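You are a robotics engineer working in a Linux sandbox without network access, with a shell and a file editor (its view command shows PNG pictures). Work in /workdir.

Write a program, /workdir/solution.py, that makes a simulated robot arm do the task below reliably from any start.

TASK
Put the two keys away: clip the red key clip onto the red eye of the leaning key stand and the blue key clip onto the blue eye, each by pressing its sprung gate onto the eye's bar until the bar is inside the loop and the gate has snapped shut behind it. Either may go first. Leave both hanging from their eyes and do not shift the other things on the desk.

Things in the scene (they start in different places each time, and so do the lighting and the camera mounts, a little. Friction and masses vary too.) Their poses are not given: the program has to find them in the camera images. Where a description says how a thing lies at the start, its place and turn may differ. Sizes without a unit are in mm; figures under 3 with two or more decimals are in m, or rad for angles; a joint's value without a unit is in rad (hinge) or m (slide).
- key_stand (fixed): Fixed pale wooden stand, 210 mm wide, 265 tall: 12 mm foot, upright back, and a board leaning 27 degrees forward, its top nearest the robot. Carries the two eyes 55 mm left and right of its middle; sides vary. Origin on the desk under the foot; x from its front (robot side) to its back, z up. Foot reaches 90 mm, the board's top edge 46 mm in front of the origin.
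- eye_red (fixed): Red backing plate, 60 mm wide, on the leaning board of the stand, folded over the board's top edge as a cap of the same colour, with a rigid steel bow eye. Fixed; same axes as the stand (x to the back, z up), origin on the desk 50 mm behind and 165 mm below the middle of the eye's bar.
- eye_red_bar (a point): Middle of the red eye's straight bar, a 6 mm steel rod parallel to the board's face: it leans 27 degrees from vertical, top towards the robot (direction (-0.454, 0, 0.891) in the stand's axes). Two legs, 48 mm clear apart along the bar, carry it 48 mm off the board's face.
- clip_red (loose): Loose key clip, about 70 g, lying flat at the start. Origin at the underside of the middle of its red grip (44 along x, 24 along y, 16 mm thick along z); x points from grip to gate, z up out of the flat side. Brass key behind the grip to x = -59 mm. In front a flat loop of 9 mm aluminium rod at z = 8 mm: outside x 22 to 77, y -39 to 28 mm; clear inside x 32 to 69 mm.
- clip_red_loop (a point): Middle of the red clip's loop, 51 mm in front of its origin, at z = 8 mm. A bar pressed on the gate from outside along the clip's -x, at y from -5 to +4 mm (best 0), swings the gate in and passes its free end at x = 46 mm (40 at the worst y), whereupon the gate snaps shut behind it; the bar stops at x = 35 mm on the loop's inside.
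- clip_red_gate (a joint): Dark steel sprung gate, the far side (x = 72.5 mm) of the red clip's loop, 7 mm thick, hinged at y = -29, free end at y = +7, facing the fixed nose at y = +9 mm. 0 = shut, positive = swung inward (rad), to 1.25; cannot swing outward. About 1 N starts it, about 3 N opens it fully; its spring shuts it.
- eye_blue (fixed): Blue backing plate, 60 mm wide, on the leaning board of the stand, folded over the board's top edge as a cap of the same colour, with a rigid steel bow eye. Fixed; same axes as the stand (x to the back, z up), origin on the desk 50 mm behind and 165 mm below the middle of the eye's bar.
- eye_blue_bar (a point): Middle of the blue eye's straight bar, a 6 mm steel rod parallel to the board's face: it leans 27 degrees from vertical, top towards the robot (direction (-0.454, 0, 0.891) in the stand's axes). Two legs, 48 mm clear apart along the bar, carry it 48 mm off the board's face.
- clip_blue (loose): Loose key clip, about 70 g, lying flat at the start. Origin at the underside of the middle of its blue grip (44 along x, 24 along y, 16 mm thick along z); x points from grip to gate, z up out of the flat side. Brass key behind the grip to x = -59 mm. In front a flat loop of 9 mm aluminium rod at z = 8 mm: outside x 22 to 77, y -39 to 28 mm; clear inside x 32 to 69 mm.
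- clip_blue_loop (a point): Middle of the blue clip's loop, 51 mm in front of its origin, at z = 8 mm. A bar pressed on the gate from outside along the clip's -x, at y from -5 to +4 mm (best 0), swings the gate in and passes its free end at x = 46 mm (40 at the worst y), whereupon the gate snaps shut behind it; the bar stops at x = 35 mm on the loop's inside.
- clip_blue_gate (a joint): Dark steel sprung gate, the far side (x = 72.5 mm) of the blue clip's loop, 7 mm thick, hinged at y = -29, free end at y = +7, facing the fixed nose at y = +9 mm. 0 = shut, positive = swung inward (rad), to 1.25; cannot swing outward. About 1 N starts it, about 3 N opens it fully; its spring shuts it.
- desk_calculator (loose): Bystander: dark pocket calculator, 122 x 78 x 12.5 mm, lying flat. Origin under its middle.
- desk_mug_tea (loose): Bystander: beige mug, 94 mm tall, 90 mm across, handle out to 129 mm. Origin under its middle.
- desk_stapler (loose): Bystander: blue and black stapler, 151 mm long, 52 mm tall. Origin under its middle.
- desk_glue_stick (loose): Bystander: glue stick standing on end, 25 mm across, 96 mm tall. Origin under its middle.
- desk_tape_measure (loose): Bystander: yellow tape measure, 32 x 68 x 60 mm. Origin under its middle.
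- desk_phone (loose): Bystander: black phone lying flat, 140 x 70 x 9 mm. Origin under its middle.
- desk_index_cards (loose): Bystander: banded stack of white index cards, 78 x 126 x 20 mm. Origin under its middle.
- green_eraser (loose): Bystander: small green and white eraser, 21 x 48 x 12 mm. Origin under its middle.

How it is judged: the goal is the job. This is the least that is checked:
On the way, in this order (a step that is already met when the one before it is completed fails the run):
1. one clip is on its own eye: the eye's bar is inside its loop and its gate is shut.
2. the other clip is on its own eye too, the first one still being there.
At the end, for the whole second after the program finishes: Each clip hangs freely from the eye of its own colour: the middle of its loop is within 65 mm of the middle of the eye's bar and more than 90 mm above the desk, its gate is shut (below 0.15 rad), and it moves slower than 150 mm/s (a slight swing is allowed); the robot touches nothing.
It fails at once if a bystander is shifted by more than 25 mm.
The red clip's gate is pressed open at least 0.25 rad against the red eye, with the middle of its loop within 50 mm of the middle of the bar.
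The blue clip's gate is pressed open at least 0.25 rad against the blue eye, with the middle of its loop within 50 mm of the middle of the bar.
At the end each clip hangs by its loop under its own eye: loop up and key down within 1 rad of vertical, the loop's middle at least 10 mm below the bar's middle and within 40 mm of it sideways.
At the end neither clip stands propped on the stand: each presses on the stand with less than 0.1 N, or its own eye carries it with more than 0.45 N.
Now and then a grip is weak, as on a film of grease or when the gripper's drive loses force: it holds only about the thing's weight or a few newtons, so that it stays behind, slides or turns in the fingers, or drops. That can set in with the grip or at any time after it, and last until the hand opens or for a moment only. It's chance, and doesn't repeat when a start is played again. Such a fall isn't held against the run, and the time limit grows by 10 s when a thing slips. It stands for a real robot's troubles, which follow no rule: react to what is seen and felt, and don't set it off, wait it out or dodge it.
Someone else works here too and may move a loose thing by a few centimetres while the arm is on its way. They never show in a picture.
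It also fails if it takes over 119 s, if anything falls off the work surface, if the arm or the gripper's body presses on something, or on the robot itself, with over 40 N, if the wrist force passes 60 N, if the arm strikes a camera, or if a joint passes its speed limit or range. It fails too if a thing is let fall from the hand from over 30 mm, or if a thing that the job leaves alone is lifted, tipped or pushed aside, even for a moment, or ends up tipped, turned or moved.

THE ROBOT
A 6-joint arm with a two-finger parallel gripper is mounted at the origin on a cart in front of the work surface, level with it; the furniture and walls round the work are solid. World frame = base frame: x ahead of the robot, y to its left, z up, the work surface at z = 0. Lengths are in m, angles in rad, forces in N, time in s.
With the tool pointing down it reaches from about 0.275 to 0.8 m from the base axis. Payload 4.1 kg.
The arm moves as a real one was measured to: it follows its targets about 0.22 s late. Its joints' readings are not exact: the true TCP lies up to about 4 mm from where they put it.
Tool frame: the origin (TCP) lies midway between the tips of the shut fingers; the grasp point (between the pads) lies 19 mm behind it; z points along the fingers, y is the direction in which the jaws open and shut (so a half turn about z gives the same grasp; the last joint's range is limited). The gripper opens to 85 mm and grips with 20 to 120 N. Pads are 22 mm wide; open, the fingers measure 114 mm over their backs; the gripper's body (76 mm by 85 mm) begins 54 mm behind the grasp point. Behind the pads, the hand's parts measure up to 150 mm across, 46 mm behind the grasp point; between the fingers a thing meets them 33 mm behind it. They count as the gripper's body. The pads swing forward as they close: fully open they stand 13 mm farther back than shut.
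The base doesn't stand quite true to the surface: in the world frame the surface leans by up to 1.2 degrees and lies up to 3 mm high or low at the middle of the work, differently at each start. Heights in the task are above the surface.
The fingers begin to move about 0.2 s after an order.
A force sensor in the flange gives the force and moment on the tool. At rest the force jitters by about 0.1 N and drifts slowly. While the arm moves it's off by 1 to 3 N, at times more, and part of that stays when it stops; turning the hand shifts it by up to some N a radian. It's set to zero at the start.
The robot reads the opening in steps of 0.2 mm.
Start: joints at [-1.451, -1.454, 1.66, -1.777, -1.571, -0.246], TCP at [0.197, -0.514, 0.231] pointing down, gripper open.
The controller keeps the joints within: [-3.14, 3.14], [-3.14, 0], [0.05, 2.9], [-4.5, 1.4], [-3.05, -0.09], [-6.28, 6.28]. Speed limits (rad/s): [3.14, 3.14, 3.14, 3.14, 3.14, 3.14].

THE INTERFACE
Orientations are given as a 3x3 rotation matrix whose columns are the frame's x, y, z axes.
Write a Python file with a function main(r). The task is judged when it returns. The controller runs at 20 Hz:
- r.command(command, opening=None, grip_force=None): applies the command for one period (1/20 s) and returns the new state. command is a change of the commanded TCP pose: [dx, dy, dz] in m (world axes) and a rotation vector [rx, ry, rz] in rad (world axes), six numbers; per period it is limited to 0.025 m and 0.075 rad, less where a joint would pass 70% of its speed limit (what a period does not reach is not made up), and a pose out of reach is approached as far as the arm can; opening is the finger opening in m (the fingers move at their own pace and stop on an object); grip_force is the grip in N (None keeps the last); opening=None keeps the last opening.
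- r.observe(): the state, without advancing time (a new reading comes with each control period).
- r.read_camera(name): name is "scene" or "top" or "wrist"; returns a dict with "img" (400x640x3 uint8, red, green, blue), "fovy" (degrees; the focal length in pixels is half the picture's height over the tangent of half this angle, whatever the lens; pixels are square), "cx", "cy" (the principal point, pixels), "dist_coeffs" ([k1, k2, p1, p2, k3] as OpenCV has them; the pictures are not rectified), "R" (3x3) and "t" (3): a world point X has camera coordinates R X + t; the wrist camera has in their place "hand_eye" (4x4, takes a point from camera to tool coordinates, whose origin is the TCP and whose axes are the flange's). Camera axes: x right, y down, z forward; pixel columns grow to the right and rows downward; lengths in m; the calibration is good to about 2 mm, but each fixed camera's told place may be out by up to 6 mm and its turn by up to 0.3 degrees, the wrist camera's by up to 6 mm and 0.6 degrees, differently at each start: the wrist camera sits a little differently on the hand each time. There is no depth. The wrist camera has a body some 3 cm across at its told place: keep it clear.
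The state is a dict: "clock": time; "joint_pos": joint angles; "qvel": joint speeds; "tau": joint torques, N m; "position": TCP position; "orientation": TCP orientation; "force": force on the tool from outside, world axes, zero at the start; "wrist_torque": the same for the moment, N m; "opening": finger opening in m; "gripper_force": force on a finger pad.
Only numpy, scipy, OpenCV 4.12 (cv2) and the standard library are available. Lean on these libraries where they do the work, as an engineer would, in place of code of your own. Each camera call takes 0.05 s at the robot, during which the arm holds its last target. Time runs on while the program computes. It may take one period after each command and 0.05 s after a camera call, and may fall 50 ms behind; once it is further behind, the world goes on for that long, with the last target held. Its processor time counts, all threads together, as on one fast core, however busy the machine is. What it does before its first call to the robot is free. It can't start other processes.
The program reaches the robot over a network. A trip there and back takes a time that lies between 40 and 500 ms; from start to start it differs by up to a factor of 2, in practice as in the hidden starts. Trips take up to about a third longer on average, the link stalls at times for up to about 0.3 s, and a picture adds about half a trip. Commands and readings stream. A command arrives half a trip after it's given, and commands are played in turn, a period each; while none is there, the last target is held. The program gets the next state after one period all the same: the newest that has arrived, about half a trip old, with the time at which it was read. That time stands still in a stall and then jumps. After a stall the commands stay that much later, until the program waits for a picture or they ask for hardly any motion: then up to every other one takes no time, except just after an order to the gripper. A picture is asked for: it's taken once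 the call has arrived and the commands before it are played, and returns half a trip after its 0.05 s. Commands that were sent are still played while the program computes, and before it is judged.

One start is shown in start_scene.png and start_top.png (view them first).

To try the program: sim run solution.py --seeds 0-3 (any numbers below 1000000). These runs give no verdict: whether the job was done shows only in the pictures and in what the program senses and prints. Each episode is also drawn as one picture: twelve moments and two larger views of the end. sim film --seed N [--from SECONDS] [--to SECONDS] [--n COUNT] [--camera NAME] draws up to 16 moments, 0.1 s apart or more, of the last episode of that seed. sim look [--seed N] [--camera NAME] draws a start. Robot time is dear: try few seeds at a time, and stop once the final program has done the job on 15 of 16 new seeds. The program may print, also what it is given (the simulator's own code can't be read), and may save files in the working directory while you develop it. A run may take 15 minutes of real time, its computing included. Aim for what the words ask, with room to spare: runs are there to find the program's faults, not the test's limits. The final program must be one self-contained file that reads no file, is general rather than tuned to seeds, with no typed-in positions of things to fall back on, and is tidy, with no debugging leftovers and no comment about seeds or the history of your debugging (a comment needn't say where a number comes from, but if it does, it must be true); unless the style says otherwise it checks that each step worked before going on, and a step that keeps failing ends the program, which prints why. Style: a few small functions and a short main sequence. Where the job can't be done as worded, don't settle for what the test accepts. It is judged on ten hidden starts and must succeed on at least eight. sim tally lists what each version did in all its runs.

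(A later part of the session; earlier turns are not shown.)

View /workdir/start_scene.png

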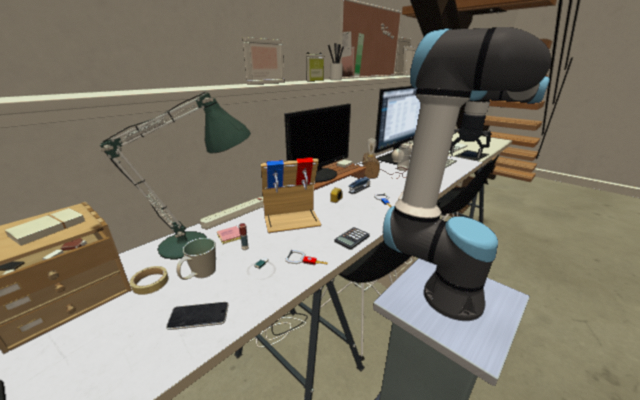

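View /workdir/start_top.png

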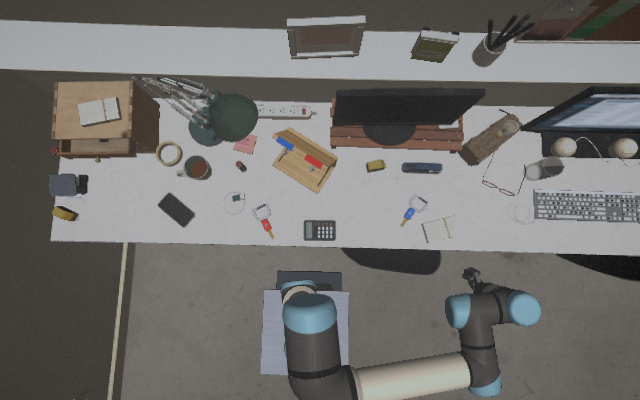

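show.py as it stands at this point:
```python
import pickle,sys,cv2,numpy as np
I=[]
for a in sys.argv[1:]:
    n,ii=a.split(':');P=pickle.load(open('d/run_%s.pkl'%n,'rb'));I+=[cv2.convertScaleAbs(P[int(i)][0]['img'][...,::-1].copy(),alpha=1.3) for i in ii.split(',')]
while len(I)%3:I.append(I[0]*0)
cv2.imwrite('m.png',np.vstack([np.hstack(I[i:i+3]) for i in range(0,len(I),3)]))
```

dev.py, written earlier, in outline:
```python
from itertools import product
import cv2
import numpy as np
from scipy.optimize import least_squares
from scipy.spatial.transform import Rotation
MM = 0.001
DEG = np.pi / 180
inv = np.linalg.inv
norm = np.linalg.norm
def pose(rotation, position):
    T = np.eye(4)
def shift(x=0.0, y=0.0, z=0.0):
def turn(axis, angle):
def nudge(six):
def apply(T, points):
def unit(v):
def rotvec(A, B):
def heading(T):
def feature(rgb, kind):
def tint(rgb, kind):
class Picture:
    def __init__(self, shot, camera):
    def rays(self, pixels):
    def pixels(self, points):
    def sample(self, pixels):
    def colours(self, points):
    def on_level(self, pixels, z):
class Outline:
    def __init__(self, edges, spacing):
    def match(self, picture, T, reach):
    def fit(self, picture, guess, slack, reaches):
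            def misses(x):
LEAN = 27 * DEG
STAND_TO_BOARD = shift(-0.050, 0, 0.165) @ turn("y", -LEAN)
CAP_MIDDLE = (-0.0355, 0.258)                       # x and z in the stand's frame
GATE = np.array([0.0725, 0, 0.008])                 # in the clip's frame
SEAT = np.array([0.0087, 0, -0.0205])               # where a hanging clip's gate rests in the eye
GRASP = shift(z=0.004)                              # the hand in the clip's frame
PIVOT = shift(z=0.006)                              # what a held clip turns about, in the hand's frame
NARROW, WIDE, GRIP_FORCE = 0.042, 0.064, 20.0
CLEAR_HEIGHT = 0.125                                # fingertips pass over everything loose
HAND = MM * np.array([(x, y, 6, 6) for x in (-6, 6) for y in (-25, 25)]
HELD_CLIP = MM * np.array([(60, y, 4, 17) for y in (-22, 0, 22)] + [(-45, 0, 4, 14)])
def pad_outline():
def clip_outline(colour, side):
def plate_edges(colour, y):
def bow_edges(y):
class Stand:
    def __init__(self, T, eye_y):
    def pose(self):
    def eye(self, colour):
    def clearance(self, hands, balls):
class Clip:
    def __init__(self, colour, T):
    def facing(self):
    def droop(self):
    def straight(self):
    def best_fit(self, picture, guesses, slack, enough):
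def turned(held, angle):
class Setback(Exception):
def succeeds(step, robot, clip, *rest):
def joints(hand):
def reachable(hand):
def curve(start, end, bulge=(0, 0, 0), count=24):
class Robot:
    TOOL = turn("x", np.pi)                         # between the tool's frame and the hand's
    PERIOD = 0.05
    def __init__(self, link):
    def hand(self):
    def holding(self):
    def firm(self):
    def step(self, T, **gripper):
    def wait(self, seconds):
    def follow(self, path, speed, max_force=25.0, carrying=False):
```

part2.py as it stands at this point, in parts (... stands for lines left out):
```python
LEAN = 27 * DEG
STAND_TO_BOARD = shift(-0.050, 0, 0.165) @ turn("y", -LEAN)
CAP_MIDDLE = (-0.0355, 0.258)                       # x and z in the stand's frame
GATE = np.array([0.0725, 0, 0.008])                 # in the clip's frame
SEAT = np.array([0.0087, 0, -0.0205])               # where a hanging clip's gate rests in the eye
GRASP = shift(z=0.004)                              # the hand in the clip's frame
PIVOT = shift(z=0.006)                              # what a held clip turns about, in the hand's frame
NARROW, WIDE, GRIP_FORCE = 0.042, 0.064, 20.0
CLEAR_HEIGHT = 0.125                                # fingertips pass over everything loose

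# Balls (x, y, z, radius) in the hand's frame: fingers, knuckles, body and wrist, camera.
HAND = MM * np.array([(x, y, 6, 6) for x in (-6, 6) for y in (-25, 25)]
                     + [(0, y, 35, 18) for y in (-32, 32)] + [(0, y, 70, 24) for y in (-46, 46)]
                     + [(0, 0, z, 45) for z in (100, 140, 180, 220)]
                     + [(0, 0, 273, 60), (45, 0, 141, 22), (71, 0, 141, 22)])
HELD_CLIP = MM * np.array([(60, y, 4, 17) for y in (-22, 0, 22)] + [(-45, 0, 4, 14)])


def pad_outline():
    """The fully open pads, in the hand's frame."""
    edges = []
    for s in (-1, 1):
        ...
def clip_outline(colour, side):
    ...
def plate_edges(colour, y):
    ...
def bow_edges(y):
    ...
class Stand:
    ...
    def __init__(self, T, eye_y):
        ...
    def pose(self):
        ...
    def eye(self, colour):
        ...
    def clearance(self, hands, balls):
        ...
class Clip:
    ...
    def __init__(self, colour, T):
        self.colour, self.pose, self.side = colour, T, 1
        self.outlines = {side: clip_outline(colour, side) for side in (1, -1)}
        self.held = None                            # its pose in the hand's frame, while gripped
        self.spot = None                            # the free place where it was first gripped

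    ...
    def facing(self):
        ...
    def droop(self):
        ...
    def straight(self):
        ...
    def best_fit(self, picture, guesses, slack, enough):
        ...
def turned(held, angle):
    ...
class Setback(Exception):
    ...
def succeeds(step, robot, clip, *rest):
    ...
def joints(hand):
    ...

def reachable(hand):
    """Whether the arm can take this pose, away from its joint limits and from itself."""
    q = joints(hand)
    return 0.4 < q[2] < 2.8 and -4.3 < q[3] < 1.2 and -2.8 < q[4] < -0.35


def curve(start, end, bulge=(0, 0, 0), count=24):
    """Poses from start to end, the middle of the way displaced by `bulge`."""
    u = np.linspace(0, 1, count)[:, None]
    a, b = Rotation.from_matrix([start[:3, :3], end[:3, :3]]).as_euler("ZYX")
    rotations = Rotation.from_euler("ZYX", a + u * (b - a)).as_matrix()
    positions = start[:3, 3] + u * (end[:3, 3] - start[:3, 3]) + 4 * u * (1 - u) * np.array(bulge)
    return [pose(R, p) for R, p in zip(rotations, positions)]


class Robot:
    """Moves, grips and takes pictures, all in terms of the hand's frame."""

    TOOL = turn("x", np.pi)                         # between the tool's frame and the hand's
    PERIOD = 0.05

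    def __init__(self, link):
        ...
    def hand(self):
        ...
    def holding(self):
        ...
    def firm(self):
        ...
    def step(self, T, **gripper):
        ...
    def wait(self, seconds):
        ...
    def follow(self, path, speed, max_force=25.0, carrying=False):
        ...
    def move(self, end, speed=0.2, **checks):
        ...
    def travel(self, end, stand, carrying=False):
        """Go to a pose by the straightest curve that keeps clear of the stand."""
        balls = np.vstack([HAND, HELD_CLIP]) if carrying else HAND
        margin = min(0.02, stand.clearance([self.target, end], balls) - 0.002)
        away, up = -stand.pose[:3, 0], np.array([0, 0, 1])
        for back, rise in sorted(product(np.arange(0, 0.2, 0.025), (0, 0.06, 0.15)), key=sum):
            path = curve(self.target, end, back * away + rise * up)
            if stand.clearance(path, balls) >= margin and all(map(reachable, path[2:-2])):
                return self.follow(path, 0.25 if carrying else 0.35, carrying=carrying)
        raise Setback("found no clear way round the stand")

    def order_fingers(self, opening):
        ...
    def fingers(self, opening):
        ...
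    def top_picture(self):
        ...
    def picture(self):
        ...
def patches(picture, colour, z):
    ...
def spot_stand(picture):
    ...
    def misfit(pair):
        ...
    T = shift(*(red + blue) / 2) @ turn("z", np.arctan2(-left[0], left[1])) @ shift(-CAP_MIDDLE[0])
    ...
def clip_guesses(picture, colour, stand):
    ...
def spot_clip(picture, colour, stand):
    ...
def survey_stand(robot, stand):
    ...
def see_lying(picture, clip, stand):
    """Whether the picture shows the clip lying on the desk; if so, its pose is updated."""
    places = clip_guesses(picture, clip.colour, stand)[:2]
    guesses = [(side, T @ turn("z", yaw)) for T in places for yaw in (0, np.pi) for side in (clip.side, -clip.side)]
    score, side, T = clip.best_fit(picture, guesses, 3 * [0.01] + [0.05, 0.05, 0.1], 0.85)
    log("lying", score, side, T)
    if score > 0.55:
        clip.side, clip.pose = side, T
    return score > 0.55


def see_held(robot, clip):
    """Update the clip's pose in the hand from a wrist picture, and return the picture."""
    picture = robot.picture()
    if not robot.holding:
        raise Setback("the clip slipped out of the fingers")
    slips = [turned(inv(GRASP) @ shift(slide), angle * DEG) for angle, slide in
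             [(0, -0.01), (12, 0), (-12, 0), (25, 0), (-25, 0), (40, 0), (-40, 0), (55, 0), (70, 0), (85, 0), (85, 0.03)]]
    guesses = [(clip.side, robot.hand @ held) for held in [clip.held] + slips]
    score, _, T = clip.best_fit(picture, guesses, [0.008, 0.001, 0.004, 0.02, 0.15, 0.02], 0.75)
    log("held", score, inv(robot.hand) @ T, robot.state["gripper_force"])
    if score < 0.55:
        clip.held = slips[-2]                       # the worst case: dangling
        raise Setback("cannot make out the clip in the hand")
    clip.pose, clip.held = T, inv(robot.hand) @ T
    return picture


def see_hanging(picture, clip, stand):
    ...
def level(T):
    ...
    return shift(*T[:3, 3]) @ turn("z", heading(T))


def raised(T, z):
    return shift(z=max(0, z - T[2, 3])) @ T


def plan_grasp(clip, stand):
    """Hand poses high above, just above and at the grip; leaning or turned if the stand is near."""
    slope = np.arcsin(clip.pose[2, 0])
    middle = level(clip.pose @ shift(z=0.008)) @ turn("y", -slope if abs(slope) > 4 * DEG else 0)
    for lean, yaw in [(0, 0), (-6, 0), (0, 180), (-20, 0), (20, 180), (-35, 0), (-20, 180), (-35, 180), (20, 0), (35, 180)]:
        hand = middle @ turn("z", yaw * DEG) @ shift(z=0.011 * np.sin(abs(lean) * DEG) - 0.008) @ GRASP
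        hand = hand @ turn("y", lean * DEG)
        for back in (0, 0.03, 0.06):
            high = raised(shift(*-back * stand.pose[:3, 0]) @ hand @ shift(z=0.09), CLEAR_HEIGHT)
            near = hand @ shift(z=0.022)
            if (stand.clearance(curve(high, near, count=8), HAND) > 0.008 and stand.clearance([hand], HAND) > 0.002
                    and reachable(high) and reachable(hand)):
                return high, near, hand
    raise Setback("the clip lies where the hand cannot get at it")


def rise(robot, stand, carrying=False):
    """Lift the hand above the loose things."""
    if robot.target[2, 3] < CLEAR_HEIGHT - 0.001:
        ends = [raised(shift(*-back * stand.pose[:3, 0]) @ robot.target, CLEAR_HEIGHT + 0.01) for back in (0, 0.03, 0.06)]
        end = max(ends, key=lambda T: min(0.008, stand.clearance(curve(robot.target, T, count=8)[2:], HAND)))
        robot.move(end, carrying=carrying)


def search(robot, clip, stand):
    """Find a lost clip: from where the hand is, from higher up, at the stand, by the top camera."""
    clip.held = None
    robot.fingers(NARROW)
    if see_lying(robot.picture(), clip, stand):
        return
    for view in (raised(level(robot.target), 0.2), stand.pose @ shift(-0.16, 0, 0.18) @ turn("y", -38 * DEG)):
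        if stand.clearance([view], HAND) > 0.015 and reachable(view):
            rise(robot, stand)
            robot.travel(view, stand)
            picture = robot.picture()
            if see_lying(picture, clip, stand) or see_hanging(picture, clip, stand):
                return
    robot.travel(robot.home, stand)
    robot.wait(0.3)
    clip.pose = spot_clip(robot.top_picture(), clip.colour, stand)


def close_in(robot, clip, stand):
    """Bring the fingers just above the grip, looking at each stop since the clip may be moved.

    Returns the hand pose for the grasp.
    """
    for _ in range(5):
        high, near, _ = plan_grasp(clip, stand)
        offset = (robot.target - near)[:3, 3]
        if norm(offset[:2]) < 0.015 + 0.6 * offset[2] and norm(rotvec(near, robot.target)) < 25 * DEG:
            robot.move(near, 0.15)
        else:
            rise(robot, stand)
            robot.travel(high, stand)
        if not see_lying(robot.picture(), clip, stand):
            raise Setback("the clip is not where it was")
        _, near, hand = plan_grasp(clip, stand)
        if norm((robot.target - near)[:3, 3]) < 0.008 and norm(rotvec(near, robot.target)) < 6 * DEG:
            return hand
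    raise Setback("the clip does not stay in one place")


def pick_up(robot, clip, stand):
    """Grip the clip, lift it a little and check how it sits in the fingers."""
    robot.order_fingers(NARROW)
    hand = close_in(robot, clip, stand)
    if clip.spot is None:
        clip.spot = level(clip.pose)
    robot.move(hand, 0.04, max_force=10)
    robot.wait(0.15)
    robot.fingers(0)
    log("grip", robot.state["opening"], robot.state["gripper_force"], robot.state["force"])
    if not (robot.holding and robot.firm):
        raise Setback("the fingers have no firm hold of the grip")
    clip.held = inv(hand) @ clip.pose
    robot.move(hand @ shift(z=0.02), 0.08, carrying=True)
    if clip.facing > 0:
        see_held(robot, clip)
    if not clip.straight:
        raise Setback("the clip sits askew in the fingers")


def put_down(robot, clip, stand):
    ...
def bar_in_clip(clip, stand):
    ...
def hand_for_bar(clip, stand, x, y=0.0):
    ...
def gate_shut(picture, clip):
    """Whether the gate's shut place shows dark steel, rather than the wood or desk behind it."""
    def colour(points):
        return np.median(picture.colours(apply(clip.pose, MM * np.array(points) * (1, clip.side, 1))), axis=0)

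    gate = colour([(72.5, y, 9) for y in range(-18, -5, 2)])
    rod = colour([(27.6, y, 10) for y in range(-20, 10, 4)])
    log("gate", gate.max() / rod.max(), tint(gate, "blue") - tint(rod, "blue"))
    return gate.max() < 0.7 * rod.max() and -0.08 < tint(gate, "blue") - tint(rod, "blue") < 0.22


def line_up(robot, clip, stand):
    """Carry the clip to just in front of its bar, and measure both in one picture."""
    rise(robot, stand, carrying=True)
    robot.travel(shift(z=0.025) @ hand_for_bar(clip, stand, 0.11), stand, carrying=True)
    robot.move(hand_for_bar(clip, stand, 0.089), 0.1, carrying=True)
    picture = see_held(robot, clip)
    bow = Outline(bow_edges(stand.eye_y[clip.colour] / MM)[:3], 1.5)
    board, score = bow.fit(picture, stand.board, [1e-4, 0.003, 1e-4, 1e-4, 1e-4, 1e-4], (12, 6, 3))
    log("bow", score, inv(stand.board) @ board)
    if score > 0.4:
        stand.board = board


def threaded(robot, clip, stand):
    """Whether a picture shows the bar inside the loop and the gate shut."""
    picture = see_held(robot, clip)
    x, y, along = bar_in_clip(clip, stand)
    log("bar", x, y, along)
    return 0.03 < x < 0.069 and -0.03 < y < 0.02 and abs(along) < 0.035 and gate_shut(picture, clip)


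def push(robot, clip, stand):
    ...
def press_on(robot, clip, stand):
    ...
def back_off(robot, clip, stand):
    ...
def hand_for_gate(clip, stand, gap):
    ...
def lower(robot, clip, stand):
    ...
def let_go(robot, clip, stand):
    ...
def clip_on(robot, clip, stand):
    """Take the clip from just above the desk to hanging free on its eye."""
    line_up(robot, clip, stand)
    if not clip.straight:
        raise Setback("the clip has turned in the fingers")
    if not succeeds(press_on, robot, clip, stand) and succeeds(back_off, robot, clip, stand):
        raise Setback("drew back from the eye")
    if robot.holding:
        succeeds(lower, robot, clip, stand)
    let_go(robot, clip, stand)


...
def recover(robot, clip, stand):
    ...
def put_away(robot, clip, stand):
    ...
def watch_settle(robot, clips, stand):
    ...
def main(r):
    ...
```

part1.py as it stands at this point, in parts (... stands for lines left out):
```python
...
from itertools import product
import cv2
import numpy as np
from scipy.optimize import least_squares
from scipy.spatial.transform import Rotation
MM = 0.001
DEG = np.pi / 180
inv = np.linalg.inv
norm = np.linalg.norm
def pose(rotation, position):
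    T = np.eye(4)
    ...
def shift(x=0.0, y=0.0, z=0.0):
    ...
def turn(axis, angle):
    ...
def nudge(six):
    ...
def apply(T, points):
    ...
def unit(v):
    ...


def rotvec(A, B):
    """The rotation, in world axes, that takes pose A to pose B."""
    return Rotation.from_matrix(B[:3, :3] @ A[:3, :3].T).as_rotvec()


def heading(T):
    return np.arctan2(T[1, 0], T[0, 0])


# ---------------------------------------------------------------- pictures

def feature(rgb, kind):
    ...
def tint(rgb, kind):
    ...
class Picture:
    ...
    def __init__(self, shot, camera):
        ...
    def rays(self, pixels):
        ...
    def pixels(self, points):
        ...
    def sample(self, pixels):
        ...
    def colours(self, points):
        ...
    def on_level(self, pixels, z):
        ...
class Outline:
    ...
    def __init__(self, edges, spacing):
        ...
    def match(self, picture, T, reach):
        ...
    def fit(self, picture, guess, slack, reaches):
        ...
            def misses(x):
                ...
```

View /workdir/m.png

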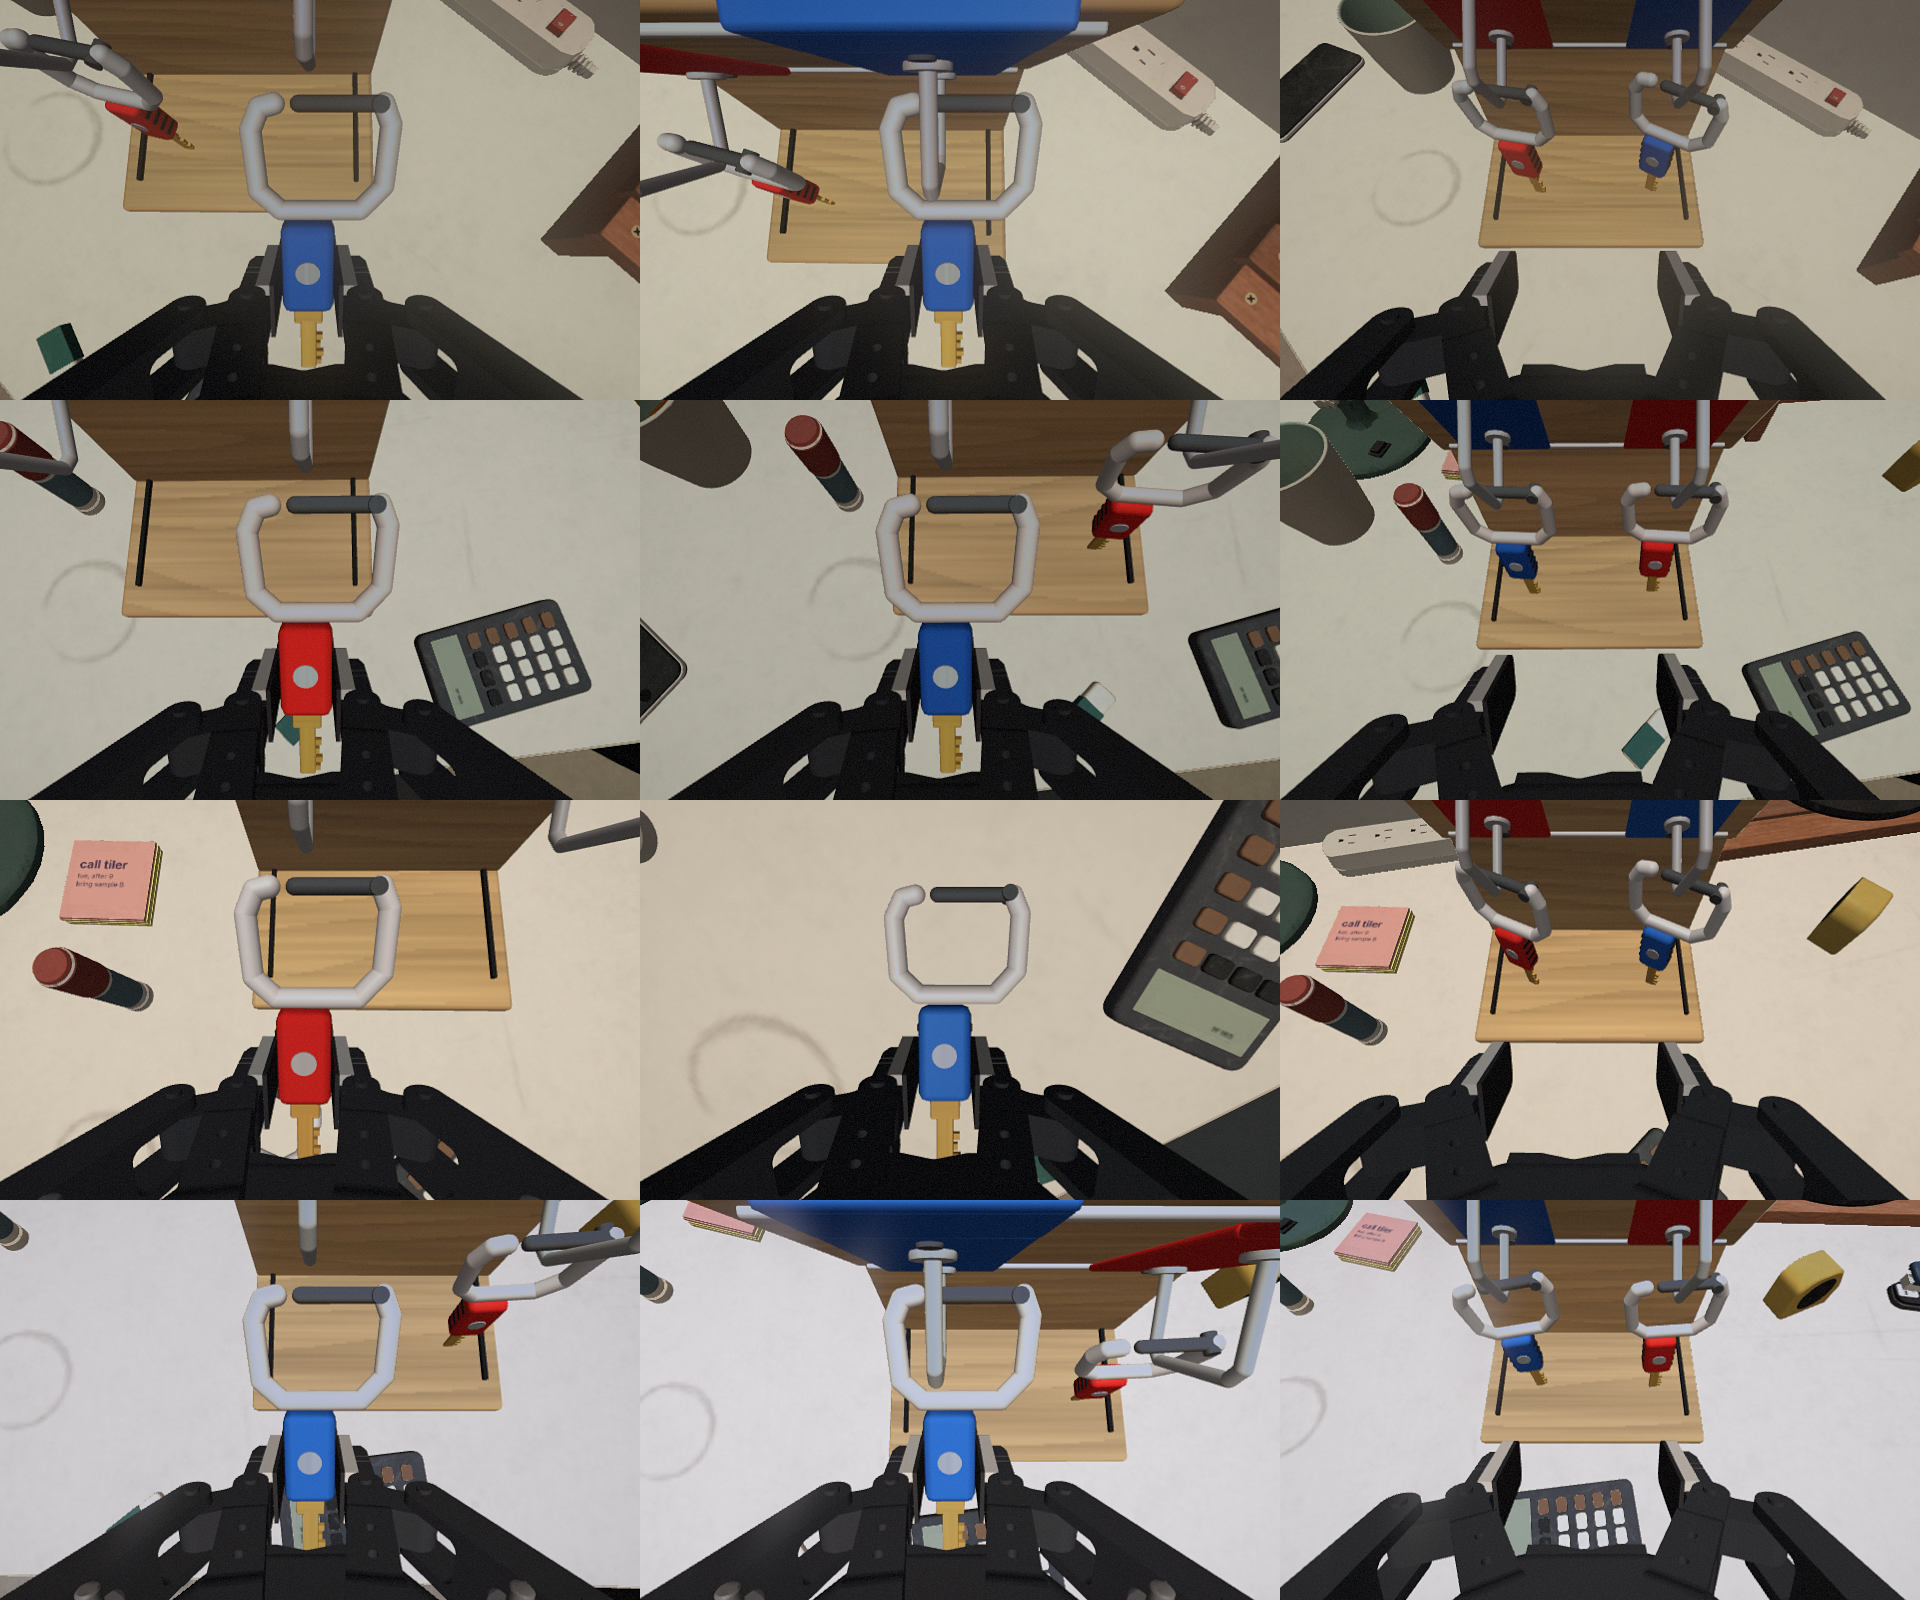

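```bash
cd /workdir; python3 - <<'E'
exec(open('ed.py').read())
rep("    if score < 0.55:\n","    if score < 0.5:\n")
rep("-0.08 < tint","-0.11 < tint")
cut("    picture = see_held(robot, clip)\n    bow","def threaded",'''    see_held(robot, clip)
    if not clip.straight:
        raise Setback("the clip has turned in the fingers")


''')
rep('''    line_up(robot, clip, stand)
    if not clip.straight:
        raise Setback("the clip has turned in the fingers")
''','''    line_up(robot, clip, stand)
''')
rep("and measure both in one picture.","and check that it still sits straight.")
done()
E
cat part1.py part2.py dbgtail.py > dev.py
cat > inj1.py <<'E'

_lu=line_up;_n=[0]
def line_up(robot,clip,stand):
    _n[0]+=1
    if _n[0] in(1,3):
        rise(robot,stand,True)
        T=stand.pose@(shift(-0.075,0.0,0.02)@turn('y',-20*DEG) if _n[0]==1 else shift(-0.10,0.03,0.028)@turn('z',110*DEG))
        if _n[0]==3: T=stand.pose@shift(-0.085,0.0,0.026)@turn('z',100*DEG)
        robot.travel(shift(*-.05*stand.pose[:3,0])@shift(z=.11)@T,stand,True);robot.move(T,.1);robot.fingers(NARROW)
        robot.move(shift(*-.06*stand.pose[:3,0])@shift(z=.11)@T,.1);robot.travel(hand_for_bar(clip,stand,.11),stand);robot.fingers(0)
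        raise Setback('staged loss')
    _lu(robot,clip,stand)
E
cat > inj2.py <<'E'

_pg=plan_grasp;_n=[0];_f=Robot.fingers
def pick_up2(robot,clip,stand):
    robot.order_fingers(NARROW);hand=close_in(robot,clip,stand);clip.spot=level(clip.pose)
    lean=-45 if clip.colour=='red' else 25
    hand=shift(z=.007)@hand@turn('y',lean*DEG)
    robot.move(shift(z=.02)@hand,.1);robot.move(hand,.04);robot.fingers(0);clip.held=inv(GRASP);robot.move(shift(z=.02)@hand,.1)
    robot.move(raised(level(hand),.1),.1)
_pu=pick_up
def pick_up(robot,clip,stand):
    (pick_up2 if clip.spot is None else _pu)(robot,clip,stand)
E
cat dev.py inj1.py > i1.py; cat dev.py inj2.py > i2.py; sim run i1.py --seeds 31 > o1.txt 2>&1; sim run i2.py --seeds 17 > o2.txt 2>&1; cat o1.txt o2.txt
```

```text
seed 31: ran (94.62 s, 3.07 s of it while the program computed)
  peaks (forces smoothed over 0.04 s; joint_speed as a share of its limit): {'wrist_N': 8.56, 'joint_speed': 0.51}; upsets: ['clip_red was moved 18 mm at 4.3 s']
  printed:
    3.2 #1 stand 0.9896 0.9105 [-2.4, 3.9, 1.1, 0.3, 0.1, 0.3] [-2.7, -2.0, 1.5, 0.4, -0.8, 0.3]
    5.3 #2 lying 0.984 1 [392.2, 348.5, 1.2, -0.5, -2.3, -0.2]
    7.0 #3 lying 1.0 1 [392.6, 348.5, 0.9, -0.4, -1.1, -0.1]
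    8.7 #3 grip 0.0232 22.7397 [-3.9172, 0.22, 3.3441]
    9.9 #4 held 1.0 [0.3, -0.1, -4.1, -0.4, -1.1, 0.0] 22.3209
    red clip, clip_on: staged loss
    19.2 #5 lying 0.76 1 [584.9, 24.0, 10.1, -0.3, -2.2, -1.6]
    21.2 #6 lying 0.784 1 [584.3, 23.6, 11.9, -0.8, -1.1, -1.1]
    23.1 #7 lying 0.784 1 [584.5, 23.7, 11.5, -0.5, -3.2, -1.1]
    24.8 #7 grip 0.0232 22.5878 [-5.2414, 0.756, 2.8911]
    26.0 #8 held 0.784 [-2.2, -0.1, -7.0, -0.6, 17.1, 0.3] 22.1586
    red clip, pick_up: the clip sits askew in the fingers
    26.7 #9 held 0.768 [-2.2, -0.1, -7.1, -0.7, 17.1, 0.3] 22.1587
    34.0 #10 lying 1.0 1 [392.9, 348.9, 1.1, -0.1, -1.2, 0.8]
    35.5 #10 grip 0.0232 22.7891 [-4.0556, -0.2139, 3.2087]
    36.7 #11 held 1.0 [0.2, -0.1, -4.3, -0.4, -1.1, 0.1] 22.3711
    40.7 #12 held 0.912 [0.1, -0.1, -4.5, -0.3, -1.3, 0.1] 22.3812
    42.9 #13 held 0.816 [0.1, -0.1, -4.4, -0.3, -1.4, 0.1] 22.3859
    42.9 #13 bar 0.0422 0.0049 0.0
    42.9 #13 gate 0.4235999882221222 0.026000000536441803
    42.9 #13 release 55 0
    44.7 #14 held 0.824 [0.1, -0.2, -4.4, -0.8, -1.3, 0.1] 22.4076
    44.7 #14 release 55 0
    48.0 #15 hang 0.8 [-2.9, 5.6, 1.5, -3.2, 12.9, -5.3]
    50.2 #16 lying 0.992 1 [372.2, -300.2, -2.8, 0.1, -1.9, 14.6]
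    52.0 #17 lying 1.0 1 [372.7, -299.4, -3.6, -0.1, -1.3, 14.6]
    53.6 #17 grip 0.0232 22.8892 [-4.0201, 0.8862, 4.2599]
    54.8 #18 held 0.992 [0.3, -0.0, -4.1, -0.2, -1.1, 0.0] 22.3587
    blue clip, clip_on: staged loss
    65.2 #19 lying 0.784 1 [567.2, 25.5, 14.9, 0.8, 1.8, 98.6]
    68.2 #20 lying 0.504 1 [571.3, 21.6, 2.7, -7.4, -3.6, 98.5]
    blue clip, pick_up: the clip is not where it was
    69.3 #21 lying 0.448 -1 [567.6, 26.0, 14.4, -5.9, -2.0, 99.9]
    71.1 #22 lying 0.656 1 [569.0, 27.4, 9.8, -1.9, -5.6, 99.6]
    72.9 #23 lying 0.576 1 [568.0, 25.8, 14.7, -4.2, 0.3, 96.8]
    74.8 #24 lying 0.488 1 [567.8, 15.2, -15.9, -2.9, 0.9, 96.5]
    blue clip, pick_up: the clip is not where it was
    75.9 #25 lying 0.472 1 [567.6, 15.5, -14.9, -1.9, 0.0, 96.3]
    79.2 #26 lying 0.816 1 [568.7, 25.3, 11.5, -5.5, -8.6, 100.2]
    81.6 #27 lying 0.568 1 [567.5, 25.6, 13.5, -3.8, 3.6, 96.8]
    blue clip, pick_up: the clip lies where the hand cannot get at it
    82.8 #28 lying 0.592 1 [568.0, 26.1, 14.3, -2.9, 2.5, 97.6]
    84.8 #29 lying 0.44 -1 [568.1, 15.9, -13.2, -5.2, 0.5, 99.7]
    blue clip, pick_up: the clip is not where it was
    86.0 #30 lying 0.424 1 [567.7, 15.2, -15.8, -3.4, -0.5, 97.7]
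    89.3 #31 lying 0.784 1 [568.7, 25.2, 11.8, -6.5, -8.7, 100.1]
    91.7 #32 lying 0.592 1 [568.0, 25.7, 13.7, -3.7, 2.8, 97.4]
    blue clip, pick_up: the clip lies where the hand cannot get at it
    93.0 #33 lying 0.624 1 [568.2, 26.1, 14.7, -4.2, 1.1, 97.5]
    Gave up: the blue clip could not be hung in six tries
    /workdir/d/run_24477.pkl
seed 31 drawn, picture: /workdir/pics/film_10_31.png
1 run
seed 17: ran (75.38 s, 0.46 s of it while the program computed)
  peaks (forces smoothed over 0.04 s; joint_speed as a share of its limit): {'wrist_N': 6.63, 'joint_speed': 0.44}
  printed:
    3.2 #1 stand 0.9792 0.9247 [-2.8, -1.4, -2.1, 0.2, 0.1, 0.2] [5.4, -1.9, -3.5, 0.8, 0.0, -0.1]
    5.3 #2 lying 0.968 1 [429.4, 350.5, 6.5, 0.6, -1.7, 22.4]
    7.0 #3 lying 0.992 1 [429.7, 350.1, 6.2, 0.2, -0.7, 22.5]
    14.5 #4 held 0.752 [-10.0, 0.1, -8.8, 0.2, 44.0, -0.4] 22.8546
    red clip, clip_on: the clip has turned in the fingers
    15.5 #5 held 0.768 [-10.4, 0.1, -9.7, 0.3, 43.4, -0.4] 22.8542
    23.2 #6 lying 0.992 1 [427.8, 348.7, 6.5, -0.2, -1.4, 21.7]
    24.9 #7 lying 0.984 1 [427.9, 349.1, 5.9, 0.3, -0.9, 21.8]
    26.6 #7 grip 0.0232 22.5586 [-2.3197, -2.5039, 3.4672]
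    27.8 #8 held 1.0 [0.1, -0.1, -4.0, 0.0, -0.6, -0.0] 22.1395
    31.2 #9 held 0.872 [-0.0, -0.1, -4.0, -0.1, -0.6, 0.0] 22.1481
    33.5 #10 held 0.752 [-0.1, -0.1, -4.1, -0.2, -0.7, 0.1] 22.1588
    33.5 #10 bar 0.0422 0.0049 -0.0002
    33.5 #10 gate 0.36890000104904175 -0.013799999840557575
    33.5 #10 release 55 0
    35.2 #11 held 0.816 [-0.1, -0.1, -4.1, -0.2, -0.5, 0.2] 22.1735
    35.2 #11 release 55 0
    38.5 #12 hang 0.808 [-2.8, 6.2, 1.3, -3.8, 12.4, -4.5]
    41.0 #13 lying 0.984 1 [413.7, -299.4, -3.7, 0.2, -0.3, -44.4]
    42.8 #14 lying 0.976 1 [414.7, -298.3, -4.2, 0.5, -0.2, -44.3]
    49.4 #15 held 0.784 [3.6, -0.0, -10.8, -0.4, -21.7, 0.6] 20.7401
    blue clip, clip_on: the clip has turned in the fingers
    50.1 #16 held 0.912 [4.9, -0.1, -9.6, -0.0, -23.6, 0.2] 20.7403
    56.7 #17 lying 0.984 1 [416.7, -300.2, -3.9, 0.4, 0.1, -44.3]
    58.3 #17 grip 0.0232 22.5391 [-1.6792, 1.7187, 4.7008]
    59.5 #18 held 0.992 [-0.1, -0.0, -4.2, 0.3, 0.7, -0.0] 21.9978
    63.1 #19 held 0.856 [-0.1, -0.1, -4.3, -0.1, 0.7, -0.1] 22.0037
    65.4 #20 held 0.768 [-0.1, -0.2, -4.3, -0.4, 0.8, 0.0] 22.0158
    65.4 #20 bar 0.0421 0.0049 -0.0002
    65.4 #20 gate 0.3732999861240387 -0.015399999916553497
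    65.4 #20 release 55 0
    67.1 #21 held 0.816 [-0.2, -0.1, -4.3, -0.3, 0.4, 0.0] 22.0358
    67.1 #21 release 55 0
    70.4 #22 hang 0.76 [-2.3, 6.6, 0.6, -4.1, 12.2, -5.6]
    71.7 #23 hang 0.832 [-1.6, 6.3, -0.4, -4.5, 1.9, -5.1]
    72.5 #24 hang 0.8 [-1.8, 6.0, -0.1, -4.6, 1.8, -5.2]
    72.5 #24 hang 0.856 [-2.4, 7.4, 0.6, -4.8, 4.4, -5.5]
    73.3 #25 hang 0.792 [-1.8, 6.0, -0.1, -4.6, 1.9, -5.3]
    73.3 #25 hang 0.84 [-2.1, 7.3, 0.1, -5.6, 0.3, -7.2]
    74.0 #26 hang 0.776 [-1.7, 6.1, -0.1, -4.6, 1.9, -5.3]
    74.0 #26 hang 0.848 [-2.5, 7.4, 0.7, -5.0, 1.6, -5.4]
    Both clips hang from their eyes.
    /workdir/d/run_92.pkl
seed 17 drawn, picture: /workdir/pics/film_11_17.png
1 run
```

```bash
cd /workdir; python3 show.py 24477:5,7,8,19,20,21,24,26,27
```

View /workdir/m.png

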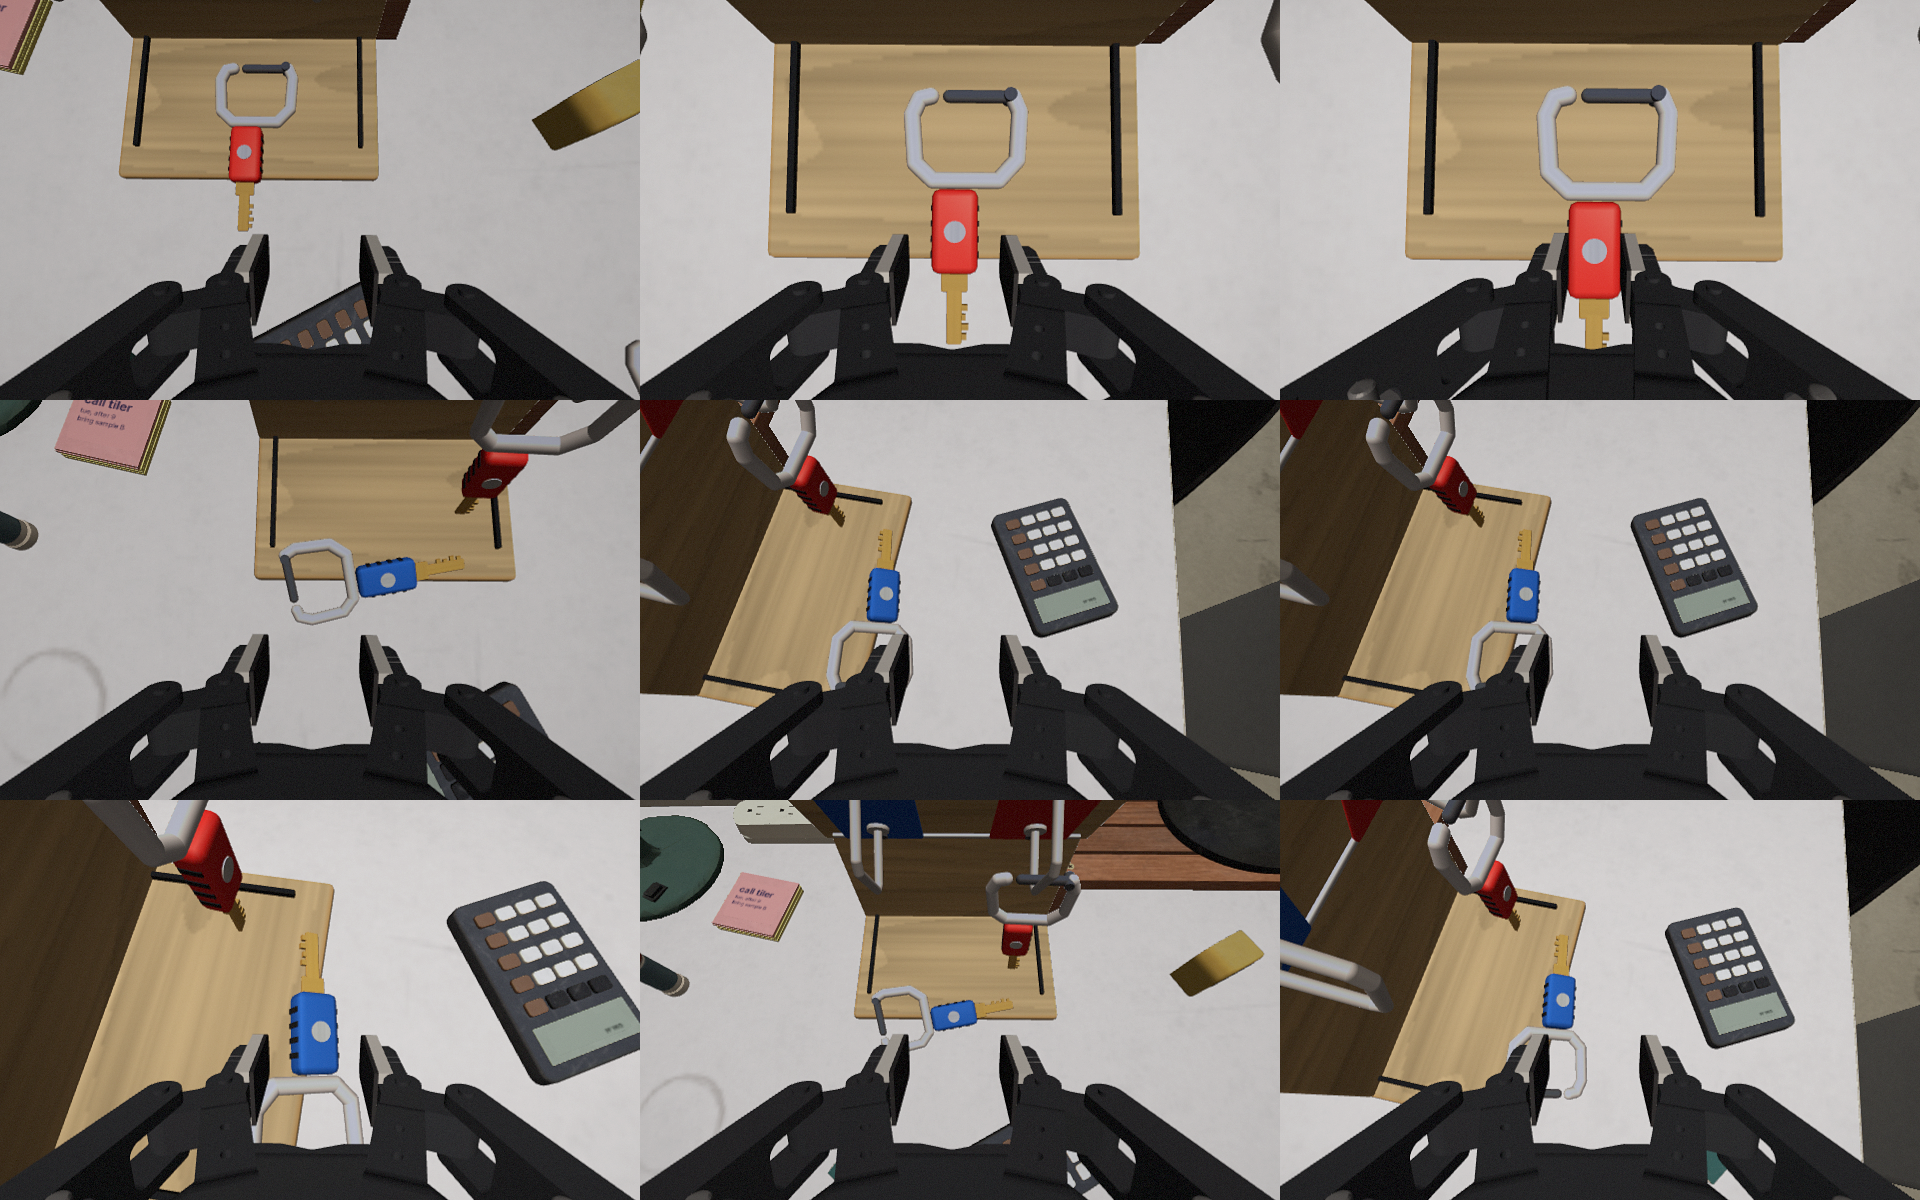

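```bash
cd /workdir; python3 - <<'E'
exec(open('ed.py').read())
rep("HELD_CLIP = MM * np.array([(60, y, 4, 17) for y in (-22, 0, 22)] + [(-45, 0, 4, 14)])",
    "HAND_AND_CLIP = np.vstack([HAND, MM * np.array([(x, y, 4, 17) for x in (-60, 60) for y in (-22, 0, 22)])])")
rep('''        self.held = None                            # its''','''        self.measured = False                       # whether the pose comes from the wrist camera
        self.held = None                            # its''')
cut("def curve(","class Robot",'''def curve(start, end, bulge=(0, 0, 0), spin=0.0, count=24):
    """Poses from start to end; `bulge` displaces the middle of the way and `spin` adds to its turn."""
    u = np.linspace(0, 1, count)[:, None]
    a, b = Rotation.from_matrix([start[:3, :3], end[:3, :3]]).as_euler("ZYX")
    rotations = Rotation.from_euler("ZYX", a + u * (wrap(b - a) + (spin, 0, 0))).as_matrix()
    positions = start[:3, 3] + u * (end[:3, 3] - start[:3, 3]) + 4 * u * (1 - u) * np.array(bulge)
    return [pose(R, p) for R, p in zip(rotations, positions)]


''')
rep('''        balls = np.vstack([HAND, HELD_CLIP]) if carrying else HAND
''','''        balls = HAND_AND_CLIP if carrying else HAND
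        q = self.state["joint_pos"]
        winding = q[0] - q[5] + wrap(heading(end) - heading(self.target))
        spin = -2 * np.pi * np.sign(winding) if abs(winding) > 3.8 else 0.0     # spares the last joint
''')
rep("back * away + rise * up)","back * away + lift * up, spin)")
rep("for back, rise in","for back, lift in")
rep('''    if score > 0.55:
        clip.side, clip.pose = side, T
    return score > 0.55
''','''    if score < 0.6 or (inv(stand.pose) @ T)[2, 3] < -0.01:
        return False
    clip.side, clip.pose, clip.measured = side, T, True
    return True
''')
cut("def plan_grasp","def search",'''def plan_grasp(clip, stand):
    """Hand poses high above, just above and at the grip; leaning or turned if the stand is near."""
    slope = np.arcsin(clip.pose[2, 0])
    middle = level(clip.pose @ shift(z=0.008)) @ turn("y", -slope if abs(slope) > 4 * DEG else 0)
    ways = [(0, 0), (-6, 0), (-20, 0), (-35, 0), (0, 180), (20, 180), (-20, 180), (-35, 180), (20, 0), (35, 180)]
    for (lean, yaw), extra, back in product(ways, (0, 0.003), (0, 0.03, 0.06)):
        lift = extra + 0.011 * np.sin(abs(lean) * DEG)
        hand = middle @ shift(z=lift - 0.008) @ GRASP @ turn("z", yaw * DEG) @ turn("y", lean * DEG)
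        near = hand @ shift(z=0.022)
        high = raised(drawn_back(hand @ shift(z=0.09), stand, back), CLEAR_HEIGHT)
        if (stand.clearance([hand], HAND) > 0.002 and reachable(hand) and reachable(high)
                and stand.clearance(curve(high, near, count=8), HAND) > 0.008):
            return high, near, hand
    raise Setback("the clip lies where the hand cannot get at it")


def rise(robot, stand, carrying=False):
    """Lift the hand above the loose things, slanting away from the stand if need be."""
    def room(end):
        path = curve(robot.target, end, count=8)[2:]
        return min(0.008, stand.clearance(path, HAND_AND_CLIP if carrying else HAND))

    if robot.target[2, 3] < CLEAR_HEIGHT - 0.001:
        ends = [raised(drawn_back(robot.target, stand, back), CLEAR_HEIGHT + 0.01) for back in (0, 0.03, 0.06, 0.09)]
        robot.move(max(ends, key=room), carrying=carrying)


''')
rep('''def plan_grasp''','''def drawn_back(T, stand, distance):
    return shift(*-distance * stand.pose[:3, 0]) @ T


def plan_grasp''')
rep('''    clip.pose = spot_clip(robot.top_picture(), clip.colour, stand)''','''    clip.pose, clip.measured = spot_clip(robot.top_picture(), clip.colour, stand), False''')
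rep('''        high, near, _ = plan_grasp(clip, stand)
        offset = (robot.target - near)[:3, 3]
''','''        high, near, hand = plan_grasp(clip, stand)
        if clip.measured and hand[:3, 1] @ clip.pose[:3, 1] < 0:        # turned round, the hand hides the loop
            rise(robot, stand)
            robot.travel(high, stand)
            robot.move(near, 0.1)
            return hand
        offset = (robot.target - near)[:3, 3]
''')
rep('''    if not clip.straight:
        raise Setback("the clip sits askew in the fingers")''','''    if not (clip.straight and robot.firm):
        raise Setback("the clip sits askew or loosely in the fingers")''')
rep('''    if not clip.straight:
        raise Setback("the clip has turned in the fingers")''','''    if not (clip.straight and robot.firm):
        raise Setback("the clip has turned or come loose in the fingers")''')
done()
s=open('part1.py').read()
s=s.replace('''def heading(T):''','''def wrap(angle):
    return (angle + np.pi) % (2 * np.pi) - np.pi


def heading(T):''')
open('part1.py','w').write(s)
E
cat part1.py part2.py dbgtail.py > dev.py
cat > t3.py <<'E'
from dev import *
import dev,pickle,time
P=pickle.load(open('d/run_24477.pkl','rb'))
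class R: state={'clock':0};hand=0
dev._R[0]=R()
st=spot_stand(Picture(*P[0][:2]));st.board=st.board@nudge(np.array([-.0027,-.002,.0015,.007,-.014,.005]))
# mirrored picture = a clip on its back
for i,c in((2,'red'),(17,'blue')):
    sh=dict(P[i][0]);sh['img']=sh['img'][:,::-1].copy();sh['cx']=639-sh['cx'];cl=Clip(c,np.eye(4));print(see_lying(Picture(sh,P[i][1]),cl,st))
# which lying poses near the stand can be grasped
for loaded in(set(),{'red'}):
  st.loaded=loaded
  for x,z in((-.04,.012),(-.07,.012),(-.1,.008),(-.13,0),(-.16,0)):
    row=[]
    for yaw in range(-150,181,30):
        cl.pose=st.pose@shift(x,st.eye_y['blue'],z)@turn('z',yaw*DEG)
        try: h=inv(cl.pose)@plan_grasp(cl,st)[2];row.append('%s%d'%('T' if h[1,1]<0 else '',-np.arcsin(h[2,0])/DEG))
        except Setback: row.append('x')
    print(x,row)
E
python3 t3.py; cat dev.py inj1.py | sed 's/_n\[0\] in(1,3)/_n[0] in(2,)/; s/if _n\[0\]==3/if _n[0]==2/' > i1.py; sim run i1.py --seeds 31
```

```text
0.0 #1 lying 0.992 -1 [391.7, 322.7, 1.0, 0.8, -2.3, -2.0]
True
0.0 #2 lying 1.0 -1 [373.0, -300.7, -3.6, 0.9, -1.2, 15.3]
True
-0.04 ['x', 'x', 'x', 'T34', 'T34', 'T34', 'T34', 'x', 'x', 'x', 'x', 'x']
-0.07 ['T-34', '19', 'T35', '-34', '-34', '-34', '-34', 'T19', 'x', 'T-34', 'T-34', 'T-34']
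-0.1 ['T-34', '-35', '-20', '-34', '-34', '-34', '-34', '-34', 'T-20', 'T-34', 'T-34', 'T-34']
-0.13 ['0', '0', '0', '0', '0', '-19', '0', '0', '0', '0', '0', '0']
-0.16 ['0', '0', '0', '0', '0', '-5', '0', '0', '0', '0', '0', '0']
-0.04 ['x', 'x', 'x', 'T34', 'T34', 'T34', 'x', 'x', 'x', 'x', 'x', 'x']
-0.07 ['T-34', 'x', 'T35', '-34', '-34', '-34', '-34', 'x', 'x', 'T-34', 'T-34', 'T-34']
-0.1 ['T-34', '-35', '-20', '-34', '-34', '-34', '-34', 'T-35', 'T-20', 'T-34', 'T-34', 'T-34']
-0.13 ['0', '0', '0', '0', '0', '-19', '0', '0', '0', '0', '0', '0']
-0.16 ['0', '0', '0', '0', '0', '-5', '0', '0', '0', '0', '0', '0']
seed 31: ran (75.13 s, 0.23 s of it while the program computed)
  peaks (forces smoothed over 0.04 s; joint_speed as a share of its limit): {'wrist_N': 15.36, 'joint_speed': 0.47}; upsets: ['clip_red was moved 18 mm at 4.2 s']
  printed:
    3.1 #1 stand 0.9896 0.9158 [-2.4, 3.9, 1.1, 0.3, 0.1, 0.3] [-2.7, -2.0, 1.5, 0.4, -0.8, 0.3]
    5.2 #2 lying 0.984 1 [392.2, 348.5, 1.2, -0.6, -2.3, -0.3]
    7.0 #3 lying 0.992 1 [392.6, 348.5, 1.0, -0.3, -1.1, -0.1]
    8.6 #3 grip 0.0232 22.7748 [-3.8268, 0.2104, 2.9199]
    9.8 #4 held 1.0 [0.2, -0.1, -4.2, -0.3, -1.1, 0.0] 22.3693
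    13.8 #5 held 0.904 [0.1, -0.1, -4.3, -0.3, -1.2, 0.0] 22.3775
    16.0 #6 held 0.816 [0.1, -0.1, -4.3, -0.4, -1.4, 0.1] 22.3773
    16.0 #6 bar 0.0422 0.0049 0.0
    16.0 #6 gate 0.4228000044822693 0.020800000056624413
    16.0 #6 release 55 0
    17.8 #7 held 0.824 [0.1, -0.3, -4.3, -0.9, -1.2, 0.1] 22.4043
    17.8 #7 release 55 0
    21.1 #8 hang 0.8 [-2.7, 5.6, 1.2, -3.0, 12.8, -6.1]
    23.3 #9 lying 0.984 1 [372.2, -300.3, -2.5, -0.2, -1.7, 14.6]
    25.1 #10 lying 0.992 1 [372.7, -299.5, -3.5, -0.1, -1.3, 14.6]
    26.7 #10 grip 0.0232 22.9201 [-4.4087, 0.8444, 4.2998]
    27.9 #11 held 0.992 [0.3, -0.0, -4.2, -0.2, -1.0, 0.0] 22.4113
    blue clip, clip_on: staged loss
    38.3 #12 lying 0.776 1 [567.4, 25.3, 14.8, -0.2, 1.4, 98.9]
    43.5 #12 grip 0.0245 18.4342 [-0.8254, 1.0932, -0.4715]
    blue clip, pick_up: the clip sits askew or loosely in the fingers
    54.4 #13 lying 0.992 1 [374.1, -303.8, -3.0, -0.0, -1.6, 13.3]
    56.2 #14 lying 0.992 1 [374.4, -303.6, -3.6, -0.3, -1.3, 13.0]
    57.8 #14 grip 0.0232 22.9245 [-4.0946, 1.2251, 3.7453]
    59.0 #15 held 0.976 [-1.1, -0.0, -7.1, -0.1, 5.4, -0.1] 25.7608
    63.0 #16 held 0.792 [-1.2, -0.1, -7.5, -0.2, 4.8, 0.0] 25.7935
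    65.3 #17 held 0.768 [-1.3, -0.1, -7.7, -0.4, 4.7, 0.1] 25.793
    65.3 #17 bar 0.0423 0.0049 -0.0002
    65.3 #17 gate 0.41190001368522644 0.012199999764561653
    65.3 #17 release 55 0
    66.9 #18 held 0.784 [-1.3, -0.1, -7.6, -0.4, 5.3, 0.1] 25.8169
    66.9 #18 release 55 0
    70.3 #19 hang 0.728 [-3.2, 6.0, 1.9, -3.7, 10.3, -5.6]
    71.6 #20 hang 0.848 [-2.1, 6.1, 1.0, -4.2, 2.2, -6.5]
    72.3 #21 hang 0.816 [-1.8, 6.4, 0.7, -4.3, 2.2, -6.9]
    72.3 #21 hang 0.768 [-2.3, 5.5, 0.6, -4.2, 0.5, -5.9]
    73.0 #22 hang 0.848 [-1.9, 6.4, 0.7, -4.3, 2.2, -6.8]
    73.0 #22 hang 0.784 [-2.1, 5.5, 0.5, -4.1, 3.6, -6.0]
    73.8 #23 hang 0.808 [-1.9, 6.4, 0.8, -4.3, 2.2, -6.8]
    73.8 #23 hang 0.76 [-2.4, 5.4, 0.8, -4.4, 1.7, -6.9]
    Both clips hang from their eyes.
    /workdir/d/run_24477.pkl
seed 31 drawn, picture: /workdir/pics/film_12_31.png
1 run
```

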